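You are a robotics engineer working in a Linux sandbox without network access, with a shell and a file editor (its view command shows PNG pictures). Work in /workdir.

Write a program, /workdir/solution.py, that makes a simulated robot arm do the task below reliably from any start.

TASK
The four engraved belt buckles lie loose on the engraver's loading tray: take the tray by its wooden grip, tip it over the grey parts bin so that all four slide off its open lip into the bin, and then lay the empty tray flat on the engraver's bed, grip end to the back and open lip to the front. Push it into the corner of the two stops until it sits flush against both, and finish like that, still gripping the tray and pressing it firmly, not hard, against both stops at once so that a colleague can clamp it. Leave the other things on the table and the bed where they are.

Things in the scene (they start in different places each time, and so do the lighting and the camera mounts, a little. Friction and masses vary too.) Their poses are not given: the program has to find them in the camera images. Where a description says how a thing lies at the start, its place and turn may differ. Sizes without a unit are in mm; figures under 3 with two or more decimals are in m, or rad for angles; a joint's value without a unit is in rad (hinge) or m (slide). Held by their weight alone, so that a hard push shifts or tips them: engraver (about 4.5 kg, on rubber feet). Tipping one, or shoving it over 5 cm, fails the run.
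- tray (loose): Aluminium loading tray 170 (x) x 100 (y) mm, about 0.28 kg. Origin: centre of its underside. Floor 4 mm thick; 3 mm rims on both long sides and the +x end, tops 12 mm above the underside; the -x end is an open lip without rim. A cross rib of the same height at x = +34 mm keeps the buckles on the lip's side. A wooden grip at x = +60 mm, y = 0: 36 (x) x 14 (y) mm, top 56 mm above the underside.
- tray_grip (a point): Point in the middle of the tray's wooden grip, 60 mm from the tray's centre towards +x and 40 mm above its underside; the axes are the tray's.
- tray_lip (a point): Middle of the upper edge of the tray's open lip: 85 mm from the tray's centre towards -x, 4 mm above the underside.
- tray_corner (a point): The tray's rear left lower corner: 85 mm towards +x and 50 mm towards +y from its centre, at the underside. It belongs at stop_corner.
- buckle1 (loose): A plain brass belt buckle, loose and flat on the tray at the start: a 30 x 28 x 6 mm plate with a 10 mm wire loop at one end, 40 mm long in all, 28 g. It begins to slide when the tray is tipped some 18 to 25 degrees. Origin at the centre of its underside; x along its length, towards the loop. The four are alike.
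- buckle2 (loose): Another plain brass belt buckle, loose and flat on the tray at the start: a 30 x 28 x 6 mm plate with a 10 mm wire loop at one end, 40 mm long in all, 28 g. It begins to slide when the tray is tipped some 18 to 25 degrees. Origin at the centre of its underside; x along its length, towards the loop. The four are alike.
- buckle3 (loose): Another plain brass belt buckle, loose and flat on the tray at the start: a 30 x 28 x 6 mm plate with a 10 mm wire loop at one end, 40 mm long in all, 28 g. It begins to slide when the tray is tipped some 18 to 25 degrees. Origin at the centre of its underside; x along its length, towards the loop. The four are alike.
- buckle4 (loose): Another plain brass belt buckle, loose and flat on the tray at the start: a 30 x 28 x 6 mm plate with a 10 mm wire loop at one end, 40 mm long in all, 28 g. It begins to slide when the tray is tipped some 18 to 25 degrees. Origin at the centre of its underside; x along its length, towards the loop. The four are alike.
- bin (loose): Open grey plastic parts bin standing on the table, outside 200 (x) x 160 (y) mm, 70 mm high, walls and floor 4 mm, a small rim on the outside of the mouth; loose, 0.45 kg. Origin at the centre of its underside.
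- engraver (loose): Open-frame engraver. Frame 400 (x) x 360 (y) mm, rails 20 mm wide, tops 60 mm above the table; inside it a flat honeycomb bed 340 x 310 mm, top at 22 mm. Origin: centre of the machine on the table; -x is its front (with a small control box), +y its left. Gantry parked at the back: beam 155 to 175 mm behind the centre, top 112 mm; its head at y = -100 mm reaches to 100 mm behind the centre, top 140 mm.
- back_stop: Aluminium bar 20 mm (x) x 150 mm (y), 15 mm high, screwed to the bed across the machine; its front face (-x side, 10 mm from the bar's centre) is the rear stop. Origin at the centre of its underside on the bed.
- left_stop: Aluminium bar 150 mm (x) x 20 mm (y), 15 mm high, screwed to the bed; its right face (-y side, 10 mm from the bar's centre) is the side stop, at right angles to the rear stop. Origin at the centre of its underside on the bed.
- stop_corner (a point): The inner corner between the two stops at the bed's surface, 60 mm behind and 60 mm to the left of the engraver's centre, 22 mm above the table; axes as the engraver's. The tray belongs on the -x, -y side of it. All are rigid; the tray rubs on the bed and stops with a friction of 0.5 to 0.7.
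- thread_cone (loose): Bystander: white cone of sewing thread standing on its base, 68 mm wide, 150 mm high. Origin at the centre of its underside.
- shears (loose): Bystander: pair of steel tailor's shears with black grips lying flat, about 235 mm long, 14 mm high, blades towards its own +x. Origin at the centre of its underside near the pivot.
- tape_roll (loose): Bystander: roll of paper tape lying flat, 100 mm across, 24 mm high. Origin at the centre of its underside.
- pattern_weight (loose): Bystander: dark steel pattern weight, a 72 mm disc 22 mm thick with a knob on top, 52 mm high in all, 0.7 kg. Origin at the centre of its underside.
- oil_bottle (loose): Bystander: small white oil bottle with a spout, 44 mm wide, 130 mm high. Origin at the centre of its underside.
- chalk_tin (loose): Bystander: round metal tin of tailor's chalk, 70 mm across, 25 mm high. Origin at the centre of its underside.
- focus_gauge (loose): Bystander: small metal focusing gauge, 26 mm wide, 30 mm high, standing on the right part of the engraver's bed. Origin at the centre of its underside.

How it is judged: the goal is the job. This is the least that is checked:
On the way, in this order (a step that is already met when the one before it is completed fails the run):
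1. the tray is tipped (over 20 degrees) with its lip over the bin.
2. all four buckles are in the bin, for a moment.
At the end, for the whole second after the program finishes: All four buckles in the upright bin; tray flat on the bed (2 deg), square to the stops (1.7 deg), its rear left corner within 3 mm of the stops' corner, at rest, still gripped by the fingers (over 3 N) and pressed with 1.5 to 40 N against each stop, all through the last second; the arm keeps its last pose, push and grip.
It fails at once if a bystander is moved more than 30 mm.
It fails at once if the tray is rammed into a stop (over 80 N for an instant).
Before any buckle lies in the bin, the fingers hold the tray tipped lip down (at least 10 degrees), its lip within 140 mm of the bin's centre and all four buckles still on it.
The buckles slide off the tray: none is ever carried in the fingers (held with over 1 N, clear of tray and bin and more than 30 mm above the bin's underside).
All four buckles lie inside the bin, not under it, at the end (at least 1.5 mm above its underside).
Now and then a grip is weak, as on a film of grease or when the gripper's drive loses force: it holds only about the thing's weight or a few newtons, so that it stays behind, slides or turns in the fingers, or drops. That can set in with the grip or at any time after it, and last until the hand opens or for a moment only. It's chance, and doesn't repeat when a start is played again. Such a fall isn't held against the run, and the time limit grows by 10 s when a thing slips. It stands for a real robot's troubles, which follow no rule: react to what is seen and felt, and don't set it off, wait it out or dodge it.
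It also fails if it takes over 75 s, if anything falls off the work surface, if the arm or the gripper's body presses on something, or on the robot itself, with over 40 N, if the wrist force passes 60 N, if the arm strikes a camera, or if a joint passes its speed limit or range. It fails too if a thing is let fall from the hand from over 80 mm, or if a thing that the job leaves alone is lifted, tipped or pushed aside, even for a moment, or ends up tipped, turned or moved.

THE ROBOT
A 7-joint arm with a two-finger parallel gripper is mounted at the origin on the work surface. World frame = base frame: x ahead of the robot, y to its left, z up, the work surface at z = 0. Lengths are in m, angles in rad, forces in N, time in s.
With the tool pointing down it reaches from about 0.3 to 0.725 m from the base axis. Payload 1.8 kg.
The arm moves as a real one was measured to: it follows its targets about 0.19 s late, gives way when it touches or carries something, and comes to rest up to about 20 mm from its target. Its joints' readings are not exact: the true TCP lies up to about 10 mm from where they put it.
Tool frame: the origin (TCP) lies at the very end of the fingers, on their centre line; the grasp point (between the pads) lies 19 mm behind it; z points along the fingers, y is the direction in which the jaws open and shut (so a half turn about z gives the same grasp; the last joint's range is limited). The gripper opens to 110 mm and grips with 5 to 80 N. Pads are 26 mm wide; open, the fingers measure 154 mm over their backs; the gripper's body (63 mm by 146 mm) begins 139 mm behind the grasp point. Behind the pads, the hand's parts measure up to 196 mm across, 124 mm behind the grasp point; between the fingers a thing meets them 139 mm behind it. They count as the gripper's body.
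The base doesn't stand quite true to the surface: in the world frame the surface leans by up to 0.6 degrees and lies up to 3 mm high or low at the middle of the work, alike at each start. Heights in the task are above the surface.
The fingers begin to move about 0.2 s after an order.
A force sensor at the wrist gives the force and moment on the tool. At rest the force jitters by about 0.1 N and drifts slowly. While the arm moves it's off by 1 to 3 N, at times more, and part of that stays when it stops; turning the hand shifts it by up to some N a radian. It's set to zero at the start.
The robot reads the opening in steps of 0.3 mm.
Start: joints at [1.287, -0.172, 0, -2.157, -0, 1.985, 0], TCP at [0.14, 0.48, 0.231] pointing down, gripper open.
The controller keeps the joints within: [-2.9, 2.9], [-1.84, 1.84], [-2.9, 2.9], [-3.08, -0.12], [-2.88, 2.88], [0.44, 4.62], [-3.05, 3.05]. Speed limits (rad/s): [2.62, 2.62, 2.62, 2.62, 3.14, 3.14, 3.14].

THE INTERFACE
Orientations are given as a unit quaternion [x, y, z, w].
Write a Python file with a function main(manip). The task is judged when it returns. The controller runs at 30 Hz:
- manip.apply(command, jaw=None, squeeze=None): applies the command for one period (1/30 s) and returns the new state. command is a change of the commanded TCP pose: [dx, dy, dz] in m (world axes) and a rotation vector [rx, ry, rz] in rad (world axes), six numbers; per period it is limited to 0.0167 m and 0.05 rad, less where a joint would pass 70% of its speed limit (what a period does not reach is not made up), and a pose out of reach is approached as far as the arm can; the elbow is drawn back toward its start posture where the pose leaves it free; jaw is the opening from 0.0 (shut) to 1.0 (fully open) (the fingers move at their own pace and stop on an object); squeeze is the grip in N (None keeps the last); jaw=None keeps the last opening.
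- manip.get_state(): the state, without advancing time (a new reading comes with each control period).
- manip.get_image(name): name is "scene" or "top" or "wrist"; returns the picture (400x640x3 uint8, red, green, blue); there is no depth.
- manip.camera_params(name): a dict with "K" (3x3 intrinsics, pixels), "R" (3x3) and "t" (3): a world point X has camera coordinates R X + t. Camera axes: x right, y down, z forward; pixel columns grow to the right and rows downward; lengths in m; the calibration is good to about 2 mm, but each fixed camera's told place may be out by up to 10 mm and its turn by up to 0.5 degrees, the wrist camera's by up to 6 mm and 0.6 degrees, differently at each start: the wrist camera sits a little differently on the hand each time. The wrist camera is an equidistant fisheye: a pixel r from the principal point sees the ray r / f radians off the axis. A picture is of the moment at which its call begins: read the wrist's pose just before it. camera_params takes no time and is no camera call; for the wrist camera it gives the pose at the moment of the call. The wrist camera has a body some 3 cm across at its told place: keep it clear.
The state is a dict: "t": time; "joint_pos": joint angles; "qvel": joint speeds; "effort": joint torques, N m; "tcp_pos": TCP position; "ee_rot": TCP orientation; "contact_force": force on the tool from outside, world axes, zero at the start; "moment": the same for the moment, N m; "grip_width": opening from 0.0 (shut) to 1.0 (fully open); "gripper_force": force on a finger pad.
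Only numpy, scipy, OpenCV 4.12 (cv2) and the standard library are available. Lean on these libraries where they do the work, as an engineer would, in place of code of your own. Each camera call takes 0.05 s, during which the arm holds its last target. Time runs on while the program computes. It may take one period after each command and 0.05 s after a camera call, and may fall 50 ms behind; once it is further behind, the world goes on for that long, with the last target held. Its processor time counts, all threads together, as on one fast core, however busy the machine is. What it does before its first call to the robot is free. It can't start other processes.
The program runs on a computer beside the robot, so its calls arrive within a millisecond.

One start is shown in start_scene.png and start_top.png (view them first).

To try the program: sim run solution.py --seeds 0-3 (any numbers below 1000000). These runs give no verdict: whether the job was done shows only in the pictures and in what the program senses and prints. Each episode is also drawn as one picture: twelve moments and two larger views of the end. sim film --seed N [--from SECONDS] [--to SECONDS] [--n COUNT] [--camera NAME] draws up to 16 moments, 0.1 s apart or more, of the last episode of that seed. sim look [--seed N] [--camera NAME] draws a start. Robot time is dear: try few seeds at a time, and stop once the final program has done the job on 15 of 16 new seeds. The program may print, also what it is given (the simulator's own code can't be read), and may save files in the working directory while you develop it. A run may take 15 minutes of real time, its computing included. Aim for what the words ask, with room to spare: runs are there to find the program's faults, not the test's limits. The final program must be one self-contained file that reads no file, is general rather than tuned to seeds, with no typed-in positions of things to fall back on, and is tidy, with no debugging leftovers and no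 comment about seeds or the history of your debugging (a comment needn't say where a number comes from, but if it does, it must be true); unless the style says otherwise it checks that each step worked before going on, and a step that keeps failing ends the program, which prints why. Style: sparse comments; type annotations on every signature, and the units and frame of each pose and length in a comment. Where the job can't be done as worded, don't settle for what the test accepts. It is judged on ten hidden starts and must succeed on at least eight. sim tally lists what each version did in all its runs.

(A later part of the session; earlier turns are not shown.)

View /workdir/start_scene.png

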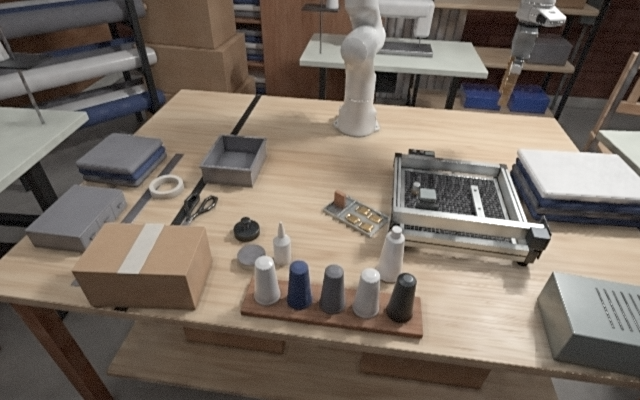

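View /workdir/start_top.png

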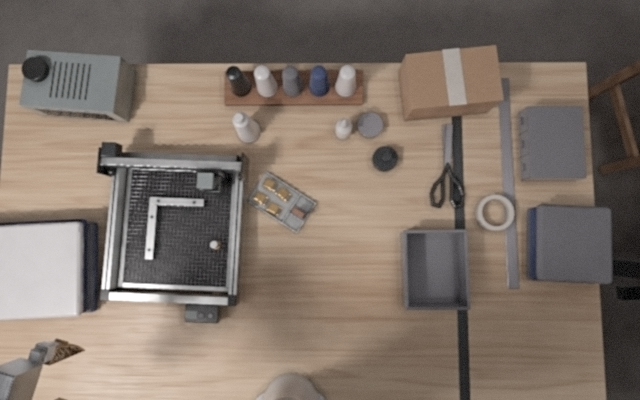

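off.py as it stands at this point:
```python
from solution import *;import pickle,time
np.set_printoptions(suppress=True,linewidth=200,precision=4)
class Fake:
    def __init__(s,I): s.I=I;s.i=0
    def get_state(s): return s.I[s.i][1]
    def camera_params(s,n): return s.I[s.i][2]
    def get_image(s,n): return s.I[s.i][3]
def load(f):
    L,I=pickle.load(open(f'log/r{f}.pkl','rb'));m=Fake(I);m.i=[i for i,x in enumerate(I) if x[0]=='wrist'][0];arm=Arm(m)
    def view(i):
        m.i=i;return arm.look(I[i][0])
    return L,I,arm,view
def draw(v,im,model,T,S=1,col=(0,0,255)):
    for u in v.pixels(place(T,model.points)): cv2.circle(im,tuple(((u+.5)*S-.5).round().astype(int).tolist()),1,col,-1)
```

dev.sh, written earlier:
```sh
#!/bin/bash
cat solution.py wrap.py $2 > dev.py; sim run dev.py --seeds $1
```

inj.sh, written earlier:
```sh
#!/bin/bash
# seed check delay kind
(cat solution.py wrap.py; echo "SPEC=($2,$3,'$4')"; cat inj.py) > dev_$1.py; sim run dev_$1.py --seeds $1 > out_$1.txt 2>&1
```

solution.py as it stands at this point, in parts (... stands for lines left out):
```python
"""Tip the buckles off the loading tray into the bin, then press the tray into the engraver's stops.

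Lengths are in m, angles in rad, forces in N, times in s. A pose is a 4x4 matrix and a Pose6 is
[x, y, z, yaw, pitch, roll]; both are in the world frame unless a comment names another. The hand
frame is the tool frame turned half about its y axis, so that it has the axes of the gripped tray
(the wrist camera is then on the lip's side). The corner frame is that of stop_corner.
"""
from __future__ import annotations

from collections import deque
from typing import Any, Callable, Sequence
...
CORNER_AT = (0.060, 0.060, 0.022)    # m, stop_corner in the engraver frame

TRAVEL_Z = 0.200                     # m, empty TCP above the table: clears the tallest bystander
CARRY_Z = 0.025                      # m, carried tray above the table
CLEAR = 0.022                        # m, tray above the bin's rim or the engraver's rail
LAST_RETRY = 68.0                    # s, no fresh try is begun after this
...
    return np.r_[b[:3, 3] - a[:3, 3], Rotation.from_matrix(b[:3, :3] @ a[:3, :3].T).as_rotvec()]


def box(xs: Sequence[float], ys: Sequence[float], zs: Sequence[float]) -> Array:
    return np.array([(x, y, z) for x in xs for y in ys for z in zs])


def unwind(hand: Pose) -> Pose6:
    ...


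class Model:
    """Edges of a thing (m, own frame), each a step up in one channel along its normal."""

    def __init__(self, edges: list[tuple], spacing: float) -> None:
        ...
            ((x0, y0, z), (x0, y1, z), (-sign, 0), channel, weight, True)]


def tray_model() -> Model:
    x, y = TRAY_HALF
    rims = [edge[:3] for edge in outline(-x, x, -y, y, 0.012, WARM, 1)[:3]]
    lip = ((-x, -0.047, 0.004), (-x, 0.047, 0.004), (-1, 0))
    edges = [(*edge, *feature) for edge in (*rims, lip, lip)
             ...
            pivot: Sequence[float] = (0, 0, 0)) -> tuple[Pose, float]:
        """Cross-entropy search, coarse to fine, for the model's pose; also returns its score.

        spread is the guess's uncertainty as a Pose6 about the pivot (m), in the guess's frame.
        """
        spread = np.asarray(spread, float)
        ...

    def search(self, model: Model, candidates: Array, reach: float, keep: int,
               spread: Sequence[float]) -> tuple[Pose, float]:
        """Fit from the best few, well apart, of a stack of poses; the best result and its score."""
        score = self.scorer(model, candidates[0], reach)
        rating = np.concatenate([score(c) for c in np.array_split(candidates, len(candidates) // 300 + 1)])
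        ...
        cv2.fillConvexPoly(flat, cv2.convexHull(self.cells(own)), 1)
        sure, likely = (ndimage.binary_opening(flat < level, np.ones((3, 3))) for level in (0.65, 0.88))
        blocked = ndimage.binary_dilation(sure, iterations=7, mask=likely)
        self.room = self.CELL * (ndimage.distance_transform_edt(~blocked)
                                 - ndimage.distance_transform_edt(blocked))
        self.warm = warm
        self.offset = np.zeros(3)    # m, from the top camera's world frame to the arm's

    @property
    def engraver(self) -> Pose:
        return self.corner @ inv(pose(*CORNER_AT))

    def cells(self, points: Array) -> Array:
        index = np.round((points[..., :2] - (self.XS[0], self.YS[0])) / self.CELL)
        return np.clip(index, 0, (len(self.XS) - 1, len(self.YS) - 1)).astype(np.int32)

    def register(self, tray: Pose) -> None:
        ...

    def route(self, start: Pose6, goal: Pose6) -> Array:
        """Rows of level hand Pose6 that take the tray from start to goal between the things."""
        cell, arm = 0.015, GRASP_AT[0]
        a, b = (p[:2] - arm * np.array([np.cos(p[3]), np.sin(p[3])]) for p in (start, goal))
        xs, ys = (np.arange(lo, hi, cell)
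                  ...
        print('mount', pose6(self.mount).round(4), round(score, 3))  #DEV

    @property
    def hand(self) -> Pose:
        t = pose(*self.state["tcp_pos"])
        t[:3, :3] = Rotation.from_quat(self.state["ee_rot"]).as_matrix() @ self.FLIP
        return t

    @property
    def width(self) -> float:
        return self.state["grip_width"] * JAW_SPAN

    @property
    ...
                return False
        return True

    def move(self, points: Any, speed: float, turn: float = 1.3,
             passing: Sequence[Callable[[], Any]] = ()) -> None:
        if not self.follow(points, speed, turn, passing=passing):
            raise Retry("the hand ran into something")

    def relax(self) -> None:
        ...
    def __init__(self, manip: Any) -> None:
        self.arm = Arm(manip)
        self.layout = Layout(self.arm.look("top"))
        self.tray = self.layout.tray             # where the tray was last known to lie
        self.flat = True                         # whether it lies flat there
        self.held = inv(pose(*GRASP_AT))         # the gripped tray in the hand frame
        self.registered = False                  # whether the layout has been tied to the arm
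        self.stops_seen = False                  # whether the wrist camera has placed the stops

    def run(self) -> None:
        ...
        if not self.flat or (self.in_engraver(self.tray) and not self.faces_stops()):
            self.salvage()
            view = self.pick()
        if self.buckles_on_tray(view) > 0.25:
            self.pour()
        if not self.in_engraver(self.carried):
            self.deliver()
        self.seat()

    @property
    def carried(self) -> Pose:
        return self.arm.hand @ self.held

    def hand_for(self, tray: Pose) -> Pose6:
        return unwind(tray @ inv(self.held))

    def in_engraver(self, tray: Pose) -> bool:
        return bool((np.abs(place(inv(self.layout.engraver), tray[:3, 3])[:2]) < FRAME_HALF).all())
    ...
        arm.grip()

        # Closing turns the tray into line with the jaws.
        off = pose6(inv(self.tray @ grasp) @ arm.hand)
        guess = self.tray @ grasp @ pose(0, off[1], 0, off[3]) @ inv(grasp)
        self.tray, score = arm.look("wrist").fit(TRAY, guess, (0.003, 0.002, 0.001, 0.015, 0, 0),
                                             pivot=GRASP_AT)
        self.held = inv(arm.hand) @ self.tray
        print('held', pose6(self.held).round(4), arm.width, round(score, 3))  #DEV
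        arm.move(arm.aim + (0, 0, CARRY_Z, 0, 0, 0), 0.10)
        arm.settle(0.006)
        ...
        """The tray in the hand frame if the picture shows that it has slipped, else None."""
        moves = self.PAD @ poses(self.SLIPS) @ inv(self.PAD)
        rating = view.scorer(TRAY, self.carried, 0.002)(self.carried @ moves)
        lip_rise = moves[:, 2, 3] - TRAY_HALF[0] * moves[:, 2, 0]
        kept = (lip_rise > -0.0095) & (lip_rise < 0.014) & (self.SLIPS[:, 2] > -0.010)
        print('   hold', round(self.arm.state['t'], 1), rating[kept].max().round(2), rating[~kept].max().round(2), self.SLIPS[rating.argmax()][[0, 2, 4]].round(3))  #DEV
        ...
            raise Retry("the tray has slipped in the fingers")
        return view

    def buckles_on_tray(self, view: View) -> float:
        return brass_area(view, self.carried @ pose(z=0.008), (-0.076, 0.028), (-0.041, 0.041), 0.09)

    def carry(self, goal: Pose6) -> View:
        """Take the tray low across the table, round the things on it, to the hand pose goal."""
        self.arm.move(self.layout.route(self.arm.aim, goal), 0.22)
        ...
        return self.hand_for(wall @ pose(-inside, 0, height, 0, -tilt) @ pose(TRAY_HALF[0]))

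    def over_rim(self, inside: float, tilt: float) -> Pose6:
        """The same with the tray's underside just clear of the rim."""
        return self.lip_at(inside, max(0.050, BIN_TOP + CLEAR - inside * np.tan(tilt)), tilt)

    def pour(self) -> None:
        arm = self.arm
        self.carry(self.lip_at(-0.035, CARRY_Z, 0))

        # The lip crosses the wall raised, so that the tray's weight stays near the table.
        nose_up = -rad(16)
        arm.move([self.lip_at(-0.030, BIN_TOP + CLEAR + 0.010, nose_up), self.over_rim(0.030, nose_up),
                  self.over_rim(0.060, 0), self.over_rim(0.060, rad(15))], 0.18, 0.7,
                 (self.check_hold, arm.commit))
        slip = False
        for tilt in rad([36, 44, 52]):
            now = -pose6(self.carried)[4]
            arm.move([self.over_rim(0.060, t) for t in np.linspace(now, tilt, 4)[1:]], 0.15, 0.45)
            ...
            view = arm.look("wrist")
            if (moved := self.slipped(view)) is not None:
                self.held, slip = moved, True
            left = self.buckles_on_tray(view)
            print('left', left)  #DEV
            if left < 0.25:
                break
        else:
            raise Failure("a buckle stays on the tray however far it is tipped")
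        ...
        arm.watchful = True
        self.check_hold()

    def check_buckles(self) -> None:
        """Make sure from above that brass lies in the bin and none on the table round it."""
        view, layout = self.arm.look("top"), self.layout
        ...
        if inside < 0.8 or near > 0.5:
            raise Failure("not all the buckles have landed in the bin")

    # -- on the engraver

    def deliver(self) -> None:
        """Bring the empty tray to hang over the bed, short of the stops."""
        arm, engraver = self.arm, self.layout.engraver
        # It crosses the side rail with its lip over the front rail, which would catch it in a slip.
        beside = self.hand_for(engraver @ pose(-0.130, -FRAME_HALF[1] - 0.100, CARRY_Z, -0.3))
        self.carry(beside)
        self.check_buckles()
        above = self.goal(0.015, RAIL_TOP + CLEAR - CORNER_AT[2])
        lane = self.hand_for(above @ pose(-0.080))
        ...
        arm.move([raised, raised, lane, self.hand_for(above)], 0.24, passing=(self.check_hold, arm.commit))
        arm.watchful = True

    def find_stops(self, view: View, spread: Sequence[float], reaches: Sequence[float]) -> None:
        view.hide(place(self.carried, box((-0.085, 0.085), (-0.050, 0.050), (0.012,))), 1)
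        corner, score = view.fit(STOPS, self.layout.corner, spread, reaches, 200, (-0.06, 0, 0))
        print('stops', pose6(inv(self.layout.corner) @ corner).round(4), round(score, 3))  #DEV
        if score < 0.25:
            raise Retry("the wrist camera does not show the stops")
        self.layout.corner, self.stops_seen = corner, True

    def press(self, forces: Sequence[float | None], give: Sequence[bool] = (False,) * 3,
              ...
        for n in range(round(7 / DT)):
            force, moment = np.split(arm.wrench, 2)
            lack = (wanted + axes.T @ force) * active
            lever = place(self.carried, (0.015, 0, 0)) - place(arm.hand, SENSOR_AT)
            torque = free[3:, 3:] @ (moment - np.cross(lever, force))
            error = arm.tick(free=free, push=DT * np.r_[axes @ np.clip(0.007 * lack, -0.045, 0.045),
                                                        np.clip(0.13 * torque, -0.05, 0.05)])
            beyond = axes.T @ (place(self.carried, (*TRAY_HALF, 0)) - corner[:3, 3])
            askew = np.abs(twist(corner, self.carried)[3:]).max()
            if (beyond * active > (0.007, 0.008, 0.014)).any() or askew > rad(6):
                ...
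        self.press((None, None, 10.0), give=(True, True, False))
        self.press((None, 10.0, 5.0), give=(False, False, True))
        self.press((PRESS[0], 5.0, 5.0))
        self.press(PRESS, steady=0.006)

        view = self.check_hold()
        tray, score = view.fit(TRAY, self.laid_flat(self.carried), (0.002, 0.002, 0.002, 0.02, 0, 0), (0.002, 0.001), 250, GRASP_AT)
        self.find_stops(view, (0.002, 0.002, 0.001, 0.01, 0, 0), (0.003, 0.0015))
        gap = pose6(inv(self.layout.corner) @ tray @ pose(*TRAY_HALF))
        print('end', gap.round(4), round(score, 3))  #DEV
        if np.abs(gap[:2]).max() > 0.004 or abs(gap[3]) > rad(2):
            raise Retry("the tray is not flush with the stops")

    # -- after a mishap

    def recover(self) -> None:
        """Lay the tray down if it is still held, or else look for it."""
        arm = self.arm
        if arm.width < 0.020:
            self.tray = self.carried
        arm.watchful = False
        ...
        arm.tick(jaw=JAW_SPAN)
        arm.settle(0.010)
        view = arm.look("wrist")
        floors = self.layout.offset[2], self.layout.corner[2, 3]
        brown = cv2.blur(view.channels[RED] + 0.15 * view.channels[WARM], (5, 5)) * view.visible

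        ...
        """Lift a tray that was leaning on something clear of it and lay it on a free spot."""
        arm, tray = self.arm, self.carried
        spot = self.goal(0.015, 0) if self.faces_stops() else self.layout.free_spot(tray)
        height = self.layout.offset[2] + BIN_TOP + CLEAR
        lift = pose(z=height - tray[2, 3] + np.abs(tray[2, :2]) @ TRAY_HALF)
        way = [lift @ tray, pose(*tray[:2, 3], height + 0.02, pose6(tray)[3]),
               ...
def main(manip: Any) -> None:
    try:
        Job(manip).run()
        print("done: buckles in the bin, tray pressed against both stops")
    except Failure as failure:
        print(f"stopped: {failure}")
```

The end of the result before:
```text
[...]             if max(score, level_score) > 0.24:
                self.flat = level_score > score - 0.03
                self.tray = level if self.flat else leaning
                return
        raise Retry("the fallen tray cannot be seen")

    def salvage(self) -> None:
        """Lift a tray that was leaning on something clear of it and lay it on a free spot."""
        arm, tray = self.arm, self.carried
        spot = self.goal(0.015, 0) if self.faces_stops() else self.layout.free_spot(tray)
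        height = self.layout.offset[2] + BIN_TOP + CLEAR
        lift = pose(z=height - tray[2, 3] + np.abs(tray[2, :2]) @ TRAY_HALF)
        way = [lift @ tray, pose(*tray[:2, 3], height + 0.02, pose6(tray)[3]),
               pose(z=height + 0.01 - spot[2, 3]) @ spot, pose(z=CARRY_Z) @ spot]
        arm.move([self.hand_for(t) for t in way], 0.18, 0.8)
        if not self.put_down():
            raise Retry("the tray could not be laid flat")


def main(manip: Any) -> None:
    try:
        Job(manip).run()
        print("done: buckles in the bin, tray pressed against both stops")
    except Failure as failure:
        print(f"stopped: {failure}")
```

```bash
cd /workdir; cat > t13.py <<'E'
from off import *;import glob,io,contextlib
for f in sorted(glob.glob('log/r2[3-4]*.pkl')):
    f=f[5:-4]
    with contextlib.redirect_stdout(io.StringIO()): L,I,arm,view=load(f)
    lay=Layout(view(1));r=[]
    for i in (4,5,6):
        v=view(i);T=arm.hand@inv(pose(*GRASP_AT));T,_=v.search(TRAY,T@poses(RNG.normal(0,(.003,.001,.002,.01,0,0),(200,6))),.002,1,(.002,.001,.002,.01,.02,0))
        r.append([round(brass_area(v,T@pose(z=.008),xs,(-.046,.046),t),1) for xs,t in (((-.083,.031),.08),((-.1,.031),.125))])
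    k=[i for i,x in enumerate(I) if x[0]=='top']
    b=[round(brass_area(view(i),lay.bin@pose(z=.07),(-.093,.093),(-.073,.073),t),1) for i in k[:2] for t in (.05,.07)]
    print(f,r,b)
E
OMP_NUM_THREADS=1 python3 t13.py
```

```text
23327284 [[4.0, 3.1], [4.0, 3.0], [4.0, 3.0]] [0.0, 0.0, 5.1, 4.2]
23332119 [[4.2, 3.0], [4.1, 3.1], [4.1, 3.2]] [0.0, 0.0, 4.8, 4.1]
23334193 [[4.2, 3.0], [4.3, 3.0], [4.2, 3.0]] [0.0, 0.0, 3.9, 3.4]
23358627 [[4.4, 3.2], [4.3, 3.5], [4.3, 4.0]] [0.0, 0.0, 5.5, 4.8]
23536989 [[4.4, 3.2], [5.5, 1.6], [4.3, 3.2]] [0.0, 0.0]
23647518 [[3.9, 2.9], [3.9, 2.9], [4.0, 3.0]] [0.0, 0.0, 4.1, 3.4]
23651306 [[4.1, 3.0], [4.1, 2.9], [4.1, 3.0]] [0.0, 0.0, 5.0, 4.4]
23660001 [[4.1, 3.2], [4.1, 3.1], [4.2, 3.3]] [0.0, 0.0, 4.8, 4.0]
23800158 [[3.9, 2.9], [4.0, 2.9], [4.0, 3.0]] [0.0, 0.0, 5.3, 4.2]
23804797 [[4.1, 3.0], [4.1, 3.0], [4.1, 3.0]] [0.0, 0.0, 5.7, 4.7]
23810272 [[4.3, 2.8], [4.2, 2.9], [4.2, 2.9]] [0.0, 0.0, 4.4, 3.8]
23817631 [[4.4, 3.3], [4.4, 3.3], [4.5, 3.5]] [0.0, 0.0, 4.7, 4.0]
23934848 [[4.1, 2.9], [5.2, 2.2], [7.1, 0.7]] [0.5, 0.0, 8.9, 4.5]
24004524 [[4.4, 3.3], [4.4, 3.4], [5.1, 2.8]] [0.0, 0.0, 5.9, 5.1]
24090840 [[4.0, 3.0], [4.0, 2.9], [3.9, 2.9]] [0.0, 0.0, 5.7, 4.9]
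24157896 [[3.9, 2.8], [4.0, 2.9], [4.0, 3.0]] [0.0, 0.0, 5.5, 4.7]
24406961 [[4.0, 2.9], [4.0, 3.1], [3.9, 3.1]] [0.0, 0.0, 4.7, 3.7]
24505637 [[4.2, 2.9], [4.2, 2.9], [4.3, 3.0]] [0.0, 0.0, 5.7, 4.5]
24651965 [[4.3, 3.2], [4.2, 3.2], [4.2, 3.2]] [0.0, 0.0, 4.4, 3.7]
24777439 [[4.1, 3.1], [4.0, 2.8], [4.7, 1.5]] [0.0, 0.0, 4.8, 4.0]
```

```bash
cd /workdir; python3 - <<'E'
s=open('solution.py').read()
def rep(a,b,n=1):
    global s
    assert s.count(a)>=1,a
    s=s.replace(a,b)
rep("        self.warm = warm\n","")
a=s.index("    def check_buckles");b=s.index("    # -- on the engraver")
s=s[:a]+'''    def check_bin(self) -> None:
        mouth = pose(*-self.layout.offset) @ self.layout.bin @ pose(z=BIN_TOP)
        if brass_area(self.arm.look("top"), mouth, (-0.093, 0.093), (-0.073, 0.073), 0.07) < 1.0:
            raise Failure("the top camera shows no buckles in the bin")

'''+s[b:]
rep("self.check_buckles()","self.check_bin()")
rep('''    def buckles_on_tray(self, view: View) -> float:
        return brass_area(view, self.carried @ pose(z=0.008), (-0.076, 0.028), (-0.041, 0.041), 0.09)
''','''    def buckles_on_tray(self, view: View, border: float) -> float:
        """Brass on the tray, in buckles, leaving out a border (m) along lip and rims."""
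        x, y = TRAY_HALF[0] - border, TRAY_HALF[1] - border - 0.002
        return brass_area(view, self.carried @ pose(z=0.008), (-x, 0.031), (-y, y), 0.085)

    def is_empty(self, view: View) -> bool:
        return self.buckles_on_tray(view, 0.009) < 0.25
''')
rep('''        if self.buckles_on_tray(view) > 0.25:
            self.pour()''','''        if self.load is None:
            self.load = self.buckles_on_tray(view, 0.002)
            if self.load < 2.0:
                raise Failure("the wrist camera does not show the buckles on the tray")
        if not self.tipped or not self.is_empty(view):
            self.pour()''')
rep('''        self.carry(self.lip_at(-0.035, CARRY_Z, 0))
''','''        view = self.carry(self.lip_at(-0.035, CARRY_Z, 0))
        print('load', self.load, self.buckles_on_tray(view, 0.002))  #DEV
        if not self.tipped and self.buckles_on_tray(view, 0.002) < 0.78 * self.load:
            raise Failure("a buckle has fallen off the tray on the way to the bin")
''')
rep('''        slip = False
''','''        self.tipped, slip = True, False
''')
rep('''            left = self.buckles_on_tray(view)
            print('left', left)  #DEV
            if left < 0.25:
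''','''            print('left', self.buckles_on_tray(view, 0.009))  #DEV
            if self.is_empty(view):
''')
rep('''        self.stops_seen = False ''','''        self.load: float | None = None           # brass seen on the full tray, in buckles
        self.tipped = False
        self.stops_seen = False ''')
rep('''    def carry(self, goal: Pose6) -> View:''','''    def carry(self, goal: Pose6) -> View:''')
rep('''        self.press(PRESS, steady=0.006)

        view = self.check_hold()
        tray, score = view.fit(TRAY, self.laid_flat(self.carried), (0.002, 0.002, 0.002, 0.02, 0, 0), (0.002, 0.001), 250, GRASP_AT)
''','''        self.press(PRESS, steady=0.006)

    def check_seated(self) -> None:
        view = self.check_hold()
        tray, _ = view.fit(TRAY, self.laid_flat(self.carried), (0.002, 0.002, 0.002, 0.02, 0, 0),
                           (0.002, 0.001), 250, GRASP_AT)
''')
rep('''        gap = pose6(inv(self.layout.corner) @ tray @ pose(*TRAY_HALF))
        print('end', gap.round(4), round(score, 3))  #DEV
''','''        gap = pose6(inv(self.layout.corner) @ tray @ pose(*TRAY_HALF))     # corner frame
''')
rep('''            raise Retry("the tray is not flush with the stops")
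''','''            raise Retry("the tray is not flush with the stops")
        self.arm.tick()
        rear, side = -self.layout.corner[:3, :2].T @ self.arm.wrench[:3]
        if min(rear, side) < 0.5 * PRESS[0]:
            raise Retry("the push on the stops has faded")
        print(f"{self.arm.state['t']:.1f} s: seated; corner off by {1e3 * gap[0]:.1f} and "
              f"{1e3 * gap[1]:.1f} mm, pushing {rear:.1f} N to the rear and {side:.1f} N to the left")
''')
rep('''        self.seat()
''','''        self.seat()
        self.check_seated()
''')
rep('''        self.tray, score = arm.look("wrist").fit(TRAY, guess, (0.003, 0.002, 0.001, 0.015, 0, 0),
                                             pivot=GRASP_AT)''','''        self.tray, _ = arm.look("wrist").fit(TRAY, guess, (0.003, 0.002, 0.001, 0.015, 0, 0),
                                             pivot=GRASP_AT)''')
rep("arm.width, round(score, 3))  #DEV","arm.width)  #DEV")
rep('''        print("done: buckles in the bin, tray pressed against both stops")
''','')
rep('''[x, y, z, yaw, pitch, roll]; both are in the world frame unless a comment names another. The hand
frame is''','''[x, y, z, yaw, pitch, roll]; both are in the world frame unless a comment names another. A spread
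is the uncertainty of a pose as a Pose6 in that pose's own frame. The hand
frame is''')
a=s.index("Lengths are in m");b=s.index('"""\nfrom __future__')
s=s[:a]+'''Lengths are in m, angles in rad, forces in N, times in s. A Pose is a 4x4 matrix and a Pose6 is
[x, y, z, yaw, pitch, roll]; both are in the world frame unless a comment names another. A spread
is the uncertainty of a pose, as a Pose6 in that pose's own frame. The hand frame is the tool frame
turned half about its y axis, so that it has the axes of the gripped tray with the wrist camera on
the lip's side. The corner frame is that of stop_corner.
'''+s[b:]
rep("spread is the guess's uncertainty as a Pose6 about the pivot (m), in the guess's frame.","The spread's turns are about pivot (m, the guess's frame); reaches (m) go to scorer.")
rep("CARRY_Z = 0.025                      # m, carried tray above the table","CARRY_Z = 0.025                      # m, carried tray above the table: a slip spills nothing")
rep("CARRY_Z = 0.025                      # m, carried tray above the table: a slip spills nothing","CARRY_Z = 0.025                      # m, carried tray above the table")
rep("        self.tray = self.layout.tray             # where the tray was last known to lie","        self.tray = self.layout.tray             # world frame, where it was last known to lie")
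rep("        self.held = inv(pose(*GRASP_AT))         # the gripped tray in the hand frame","        self.held = inv(pose(*GRASP_AT))         # hand frame, the gripped tray")
rep('''    def carried(self) -> Pose:
''','''    def carried(self) -> Pose:
        """The gripped tray in the world frame."""
''')
rep('''    def hand_for(self, tray: Pose) -> Pose6:
''','''    def hand_for(self, tray: Pose) -> Pose6:
        """The hand pose that brings the gripped tray to this pose; both in the world frame."""
''')
rep('''    def hand(self) -> Pose:
''','''    def hand(self) -> Pose:
        """The hand frame in the world frame."""
''')
rep('''        return self.state["grip_width"] * JAW_SPAN''','''        return self.state["grip_width"] * JAW_SPAN     # m''')
rep('''        """The same with the tray's underside just clear of the rim."""''','''        """Hand for the lip inside the near wall (m), tilted down, the underside clear of the rim."""''')
rep('''lip_rise = moves[:, 2, 3] - TRAY_HALF[0] * moves[:, 2, 0]''','''lip_rise = moves[:, 2, 3] - TRAY_HALF[0] * moves[:, 2, 0]       # m, tray frame''')
rep('''            beyond = axes.T @ (place(self.carried, (*TRAY_HALF, 0)) - corner[:3, 3])''','''            beyond = axes.T @ (place(self.carried, (*TRAY_HALF, 0)) - corner[:3, 3])   # m, into each face''')
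rep('''- place(arm.hand, SENSOR_AT)''','''- place(arm.hand, SENSOR_AT)     # m, world''')
rep('''floors = self.layout.offset[2], self.layout.corner[2, 3]''','''floors = self.layout.offset[2], self.layout.corner[2, 3]      # m, world: table and bed''')
rep('''height = self.layout.offset[2] + BIN_TOP + CLEAR''','''height = self.layout.offset[2] + BIN_TOP + CLEAR      # m, world''')
rep('''        cell, arm = 0.015, GRASP_AT[0]''','''        cell, arm = 0.015, GRASP_AT[0]       # m: grid step, TCP from the tray's centre''')
rep('''        self.room = self.CELL * (''','''        # Signed distance (m) from each cell to the nearest thing.
        self.room = self.CELL * (''')
rep('''    def cells(self, points: Array) -> Array:
''','''    def cells(self, points: Array) -> Array:
        """Column and row in the map of points (m, the top camera's world frame)."""
''')
rep('''def box(xs: Sequence[float], ys: Sequence[float], zs: Sequence[float]) -> Array:
''','''def box(xs: Sequence[float], ys: Sequence[float], zs: Sequence[float]) -> Array:
    """All points (m, the caller's frame) with these coordinates."""
''')
rep('''def tray_model() -> Model:
''','''def tray_model() -> Model:
    """Outline, rims, rib and grip (m, tray frame)."""
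''')
rep('''    """Edges of a thing (m, own frame), each a step up in one channel along its normal."""''','''    """Edges of a thing (m, own frame), sampled every spacing (m).

    An edge is start, end, a level normal along which a channel steps up, that channel, a weight,
    and whether the step's sign matters.
    """''')
rep('''        """Fit from the best few, well apart, of a stack of poses; the best result and its score."""''','''        """Fit from those poses of a stack that rate best at reach (m); the best pose and its score."""''')
rep('''    def move(self, points: Any, speed: float, turn: float = 1.3,
             passing: Sequence[Callable[[], Any]] = ()) -> None:
''','''    def move(self, points: Any, speed: float, turn: float = 1.3,
             passing: Sequence[Callable[[], Any]] = ()) -> None:
        """As follow, through free space."""
''')
rep('''    def find_stops(self, view: View, spread: Sequence[float], reaches: Sequence[float]) -> None:
''','''    def find_stops(self, view: View, spread: Sequence[float], reaches: Sequence[float]) -> None:
        """Refine the corner's pose in a wrist picture; reaches (m) as in View.fit."""
''')
rep('''        self.layout.corner, self.stops''','''        self.layout.corner, self.stops''')
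rep("        guess = self.tray @ grasp @ pose(0, off[1]","        guess = self.tray @ grasp @ pose(0, off[1]")
rep("off = pose6(inv(self.tray @ grasp) @ arm.hand)","off = pose6(inv(self.tray @ grasp) @ arm.hand)      # tray axes, the hand from its aim")
rep("        # It crosses the side rail with its lip over the front rail, which would catch it in a slip.","        # It crosses the side rail with its lip over the front rail, which would catch it in a slip;\n        # beside starts that crossing (m, engraver frame), turned to suit the last joint's range.")
open('solution.py','w').write(s)
E
cp solution.py src.py; sed -i 's/solution.py/src.py/' dev.sh inj.sh; grep -v '#DEV' src.py > solution.py; awk 'length>108{print FILENAME": "FNR": "length}' solution.py; python3 -c "import solution"
./inj.sh 28 7 7.0 weak; ./inj.sh 29 7 0.3 drop; ./inj.sh 30 1 0.3 grease;  grep -hv "mount\|held\|drawn\|1 run" out_28.txt out_29.txt out_30.txt| cut -c1-150
```

```text
seed 28: ran (49.74 s, 6.36 s of it while the program computed)
  peaks (forces smoothed over 0.04 s; joint_speed as a share of its limit): {'wrist_N': 16.66, 'joint_speed': 0.41}
  printed:
    pick fit [ 0.6149 -0.0098 -0.     -0.0402  0.      0.    ] 0.445
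    6.6 s: the fingers have landed on something
    locate [ 0.616 -0.011  0.002 -0.047  0.     0.   ] 0.413 [ 0.616 -0.012  0.004 -0.048 -0.018 -0.05 ] 0.433
    pick fit [ 0.6149 -0.009  -0.0007 -0.0388  0.      0.    ] 0.47
    12.6 s: the fingers have landed on something
    locate [ 0.616 -0.011  0.003 -0.047  0.     0.   ] 0.41 [ 0.616 -0.012  0.003 -0.049 -0.037 -0.053] 0.426
    pick fit [ 0.615  -0.0088  0.0002 -0.0401  0.      0.    ] 0.451
    18.6 s: the fingers have landed on something
    locate [ 0.616 -0.011  0.002 -0.048  0.     0.   ] 0.403 [ 0.616 -0.012  0.003 -0.05  -0.039 -0.047] 0.426
    pick fit [ 0.615  -0.009   0.0003 -0.0391  0.      0.    ] 0.458
    24.6 s: the fingers have landed on something
    locate [ 0.616 -0.011  0.002 -0.047  0.     0.   ] 0.406 [ 0.616 -0.011  0.004 -0.048 -0.042 -0.036] 0.43
    pick fit [ 0.6154 -0.0094  0.0016 -0.0416  0.      0.    ] 0.463
    30.4 s: the fingers have landed on something
    locate [ 0.616 -0.011  0.003 -0.045  0.     0.   ] 0.408 [ 0.616 -0.011  0.003 -0.047 -0.042 -0.036] 0.428
    pick fit [ 0.6152 -0.009  -0.0006 -0.0391  0.      0.    ] 0.452
    36.3 s: the fingers have landed on something
    locate [ 0.617 -0.011  0.001 -0.041  0.     0.   ] 0.415 [ 0.616 -0.011  0.004 -0.047 -0.044 -0.042] 0.443
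    pick fit [ 0.6152 -0.0089 -0.0004 -0.038   0.      0.    ] 0.465
    42.5 s: the fingers have landed on something
    locate [ 0.617 -0.011  0.001 -0.047  0.     0.   ] 0.406 [ 0.616 -0.012  0.002 -0.048 -0.026 -0.056] 0.435
    pick fit [ 0.6153 -0.0089  0.0009 -0.0361  0.      0.    ] 0.462
    48.3 s: the fingers have landed on something
    stopped: the fingers have landed on something, after eight tries
    clear rim,rail,table,side [(9000, 0), (9000, 0), (9000, 0), (9000, 0)]
    /workdir/log/r25064773.pkl
seed 29: ran (73.15 s, 3.83 s of it while the program computed)
  peaks (forces smoothed over 0.04 s; joint_speed as a share of its limit): {'wrist_N': 19.94, 'joint_speed': 0.63}
  printed:
    pick fit [ 0.5339 -0.1107  0.0055  1.6974  0.      0.    ] 0.428
       hold 8.6 0.4 0.34 [0. 0. 0.]
       hold 11.0 0.39 0.36 [0. 0. 0.]
    load 4.169 4.208
       hold 11.8 0.4 0.36 [0. 0. 0.]
       hold 15.3 0.37 0.35 [ 0.    -0.004  0.   ]
    left 0.0
       hold 17.5 0.38 0.36 [ 0.    -0.004  0.   ]
    18.2 s: the grip has given way
       hold 18.4 0.25 0.4 [ 0.    -0.008 -0.175]
    pick fit [ 0.3475 -0.0654 -0.0004  1.9958  0.      0.    ] 0.421
       hold 26.6 0.45 0.39 [0. 0. 0.]
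       hold 30.6 0.45 0.41 [0. 0. 0.]
       hold 31.3 0.46 0.41 [0. 0. 0.]
    INJECT (7, 0.3, 'drop') 31.6
    32.5 s: the tray has dropped from the fingers
    locate [ 0.413  0.163  0.032 -0.022  0.     0.   ] 0.194 [ 0.395  0.175  0.112 -0.275  0.633 -0.244] 0.227
    locate [ 0.383  0.159  0.021 -0.097  0.     0.   ] 0.2 [ 0.381  0.132  0.05  -0.158  0.138 -0.133] 0.237
    34.3 s: the fallen tray cannot be seen
    locate [0.413 0.167 0.028 0.022 0.    0.   ] 0.185 [0.411 0.196 0.064 0.433 0.205 0.24 ] 0.302
    pick fit [ 0.4105  0.1928  0.0426  0.4256  0.2271 -0.0731] 0.38
       hold 52.9 0.3 0.23 [0. 0. 0.]
    54.6 s: the grip has given way
       hold 54.8 0.22 0.22 [-0.004  0.     0.14 ]
    pick fit [ 0.4551  0.2408  0.0275 -0.1151  0.      0.    ] 0.312
       hold 62.3 0.43 0.35 [ 0.     0.    -0.035]
       hold 63.5 0.41 0.33 [ 0.     0.    -0.035]
    stops [ 0.0051  0.0052 -0.0009 -0.0135  0.      0.    ] 0.629
    press 66.0 (None, None, 10.0) [ 2.   1.  10.6] [-6.3 -6.6  2.7] [-0.02 -0.14  0.04] [ 0.05 -0.31 -0.  ]
    press 68.2 (None, 10.0, 5.0) [0.9 9.6 4.8] [-10.4   1.2   2. ] [ 0.22  0.07 -0.15] [-1.72 -0.36 -0.71]
    press 69.9 (13.0, 5.0, 5.0) [11.8  5.6  6.5] [0.4 0.3 2.5] [ 0.17 -0.63 -0.09] [-2.    1.14 -0.06]
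    press 71.4 (13.0, 13.0, 8.0) [13.2 12.9  8.3] [0.5 1.3 1.9] [ 0.53 -0.43 -0.43] [-1.31 -0.47 -0.33]
       hold 71.4 0.32 0.3 [0. 0. 0.]
    stops [ 0.0006  0.0016  0.0003 -0.0028  0.      0.    ] 0.453
    71.5 s: seated; corner off by -0.5 and -0.5 mm, pushing 13.0 N to the rear and 12.9 N to the left
    clear rim,rail,table,side [(15, 13.7), (-12, 52.0), (-8, 18.5), (5, 11.1)]
    /workdir/log/r25219407.pkl
seed 30: ran (60.33 s, 1.23 s of it while the program computed)
  peaks (forces smoothed over 0.04 s; joint_speed as a share of its limit): {'wrist_N': 20.66, 'joint_speed': 0.47}
  printed:
    pick fit [ 0.5795 -0.0613  0.002   1.0913  0.      0.    ] 0.437
       hold 8.9 0.46 0.38 [0. 0. 0.]
    INJECT (1, 0.3, 'grease') 9.2
       hold 11.3 0.22 0.44 [ 0.     0.    -0.175]
    11.3 s: the tray has slipped in the fingers
       hold 11.6 0.24 0.44 [ 0.    -0.004 -0.14 ]
    pick fit [ 0.3633 -0.1029  0.0016  1.5559  0.      0.    ] 0.451
       hold 18.4 0.46 0.46 [ 0.    0.   -0.07]
       hold 19.4 0.46 0.47 [ 0.    0.   -0.07]
    load 4.105999999999999 4.156
       hold 20.1 0.45 0.45 [ 0.    0.   -0.07]
       hold 23.6 0.29 0.31 [ 0.    0.   -0.14]
    left 0.0
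       hold 25.9 0.39 0.48 [ 0.     0.    -0.105]
    25.9 s: the tray has slipped in the fingers
       hold 26.1 0.38 0.48 [ 0.     0.    -0.105]
    pick fit [ 0.3546 -0.0947  0.0011  1.512   0.      0.    ] 0.478
    32.6 s: the grip has given way
       hold 32.8 0.45 0.43 [ 0.     0.    -0.035]
    pick fit [ 0.3557 -0.0966 -0.      1.509   0.      0.    ] 0.475
       hold 39.5 0.48 0.42 [0. 0. 0.]
       hold 44.0 0.42 0.36 [0. 0. 0.]
       hold 44.7 0.41 0.36 [0. 0. 0.]
       hold 47.6 0.38 0.33 [0. 0. 0.]
    stops [ 0.0034  0.0078  0.002  -0.0188  0.      0.    ] 0.592
    press 52.4 (None, None, 10.0) [-2.5 -2.   9.8] [-8.3 -8.3  0. ] [ 0.02  0.02 -0.02] [-0.28 -2.31  0.54]
    press 55.4 (None, 10.0, 5.0) [ 5.  10.2  6.3] [-3.8  2.5 -0.8] [ 0.27 -0.15 -0.09] [-1.18 -2.49  0.02]
    press 56.3 (13.0, 5.0, 5.0) [11.8  6.   6.3] [ 0.5  2.  -1.2] [ 0.06 -0.48  0.13] [-1.9  -2.13  1.09]
    press 58.6 (13.0, 13.0, 8.0) [13.1 13.2  7.9] [-0.2  2.8 -0.8] [ 0.54 -0.29 -0.4 ] [-0.81 -2.07  0.31]
       hold 58.6 0.32 0.2 [ 0.004 -0.004  0.07 ]
    stops [-0.0001  0.0029 -0.0001  0.0018  0.      0.    ] 0.479
    58.7 s: seated; corner off by -0.0 and -0.2 mm, pushing 12.7 N to the rear and 12.8 N to the left
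    clear rim,rail,table,side [(15, 24.2), (20, 45.0), (-1, 38.4), (40, 17.3)]
    /workdir/log/r25365113.pkl
```

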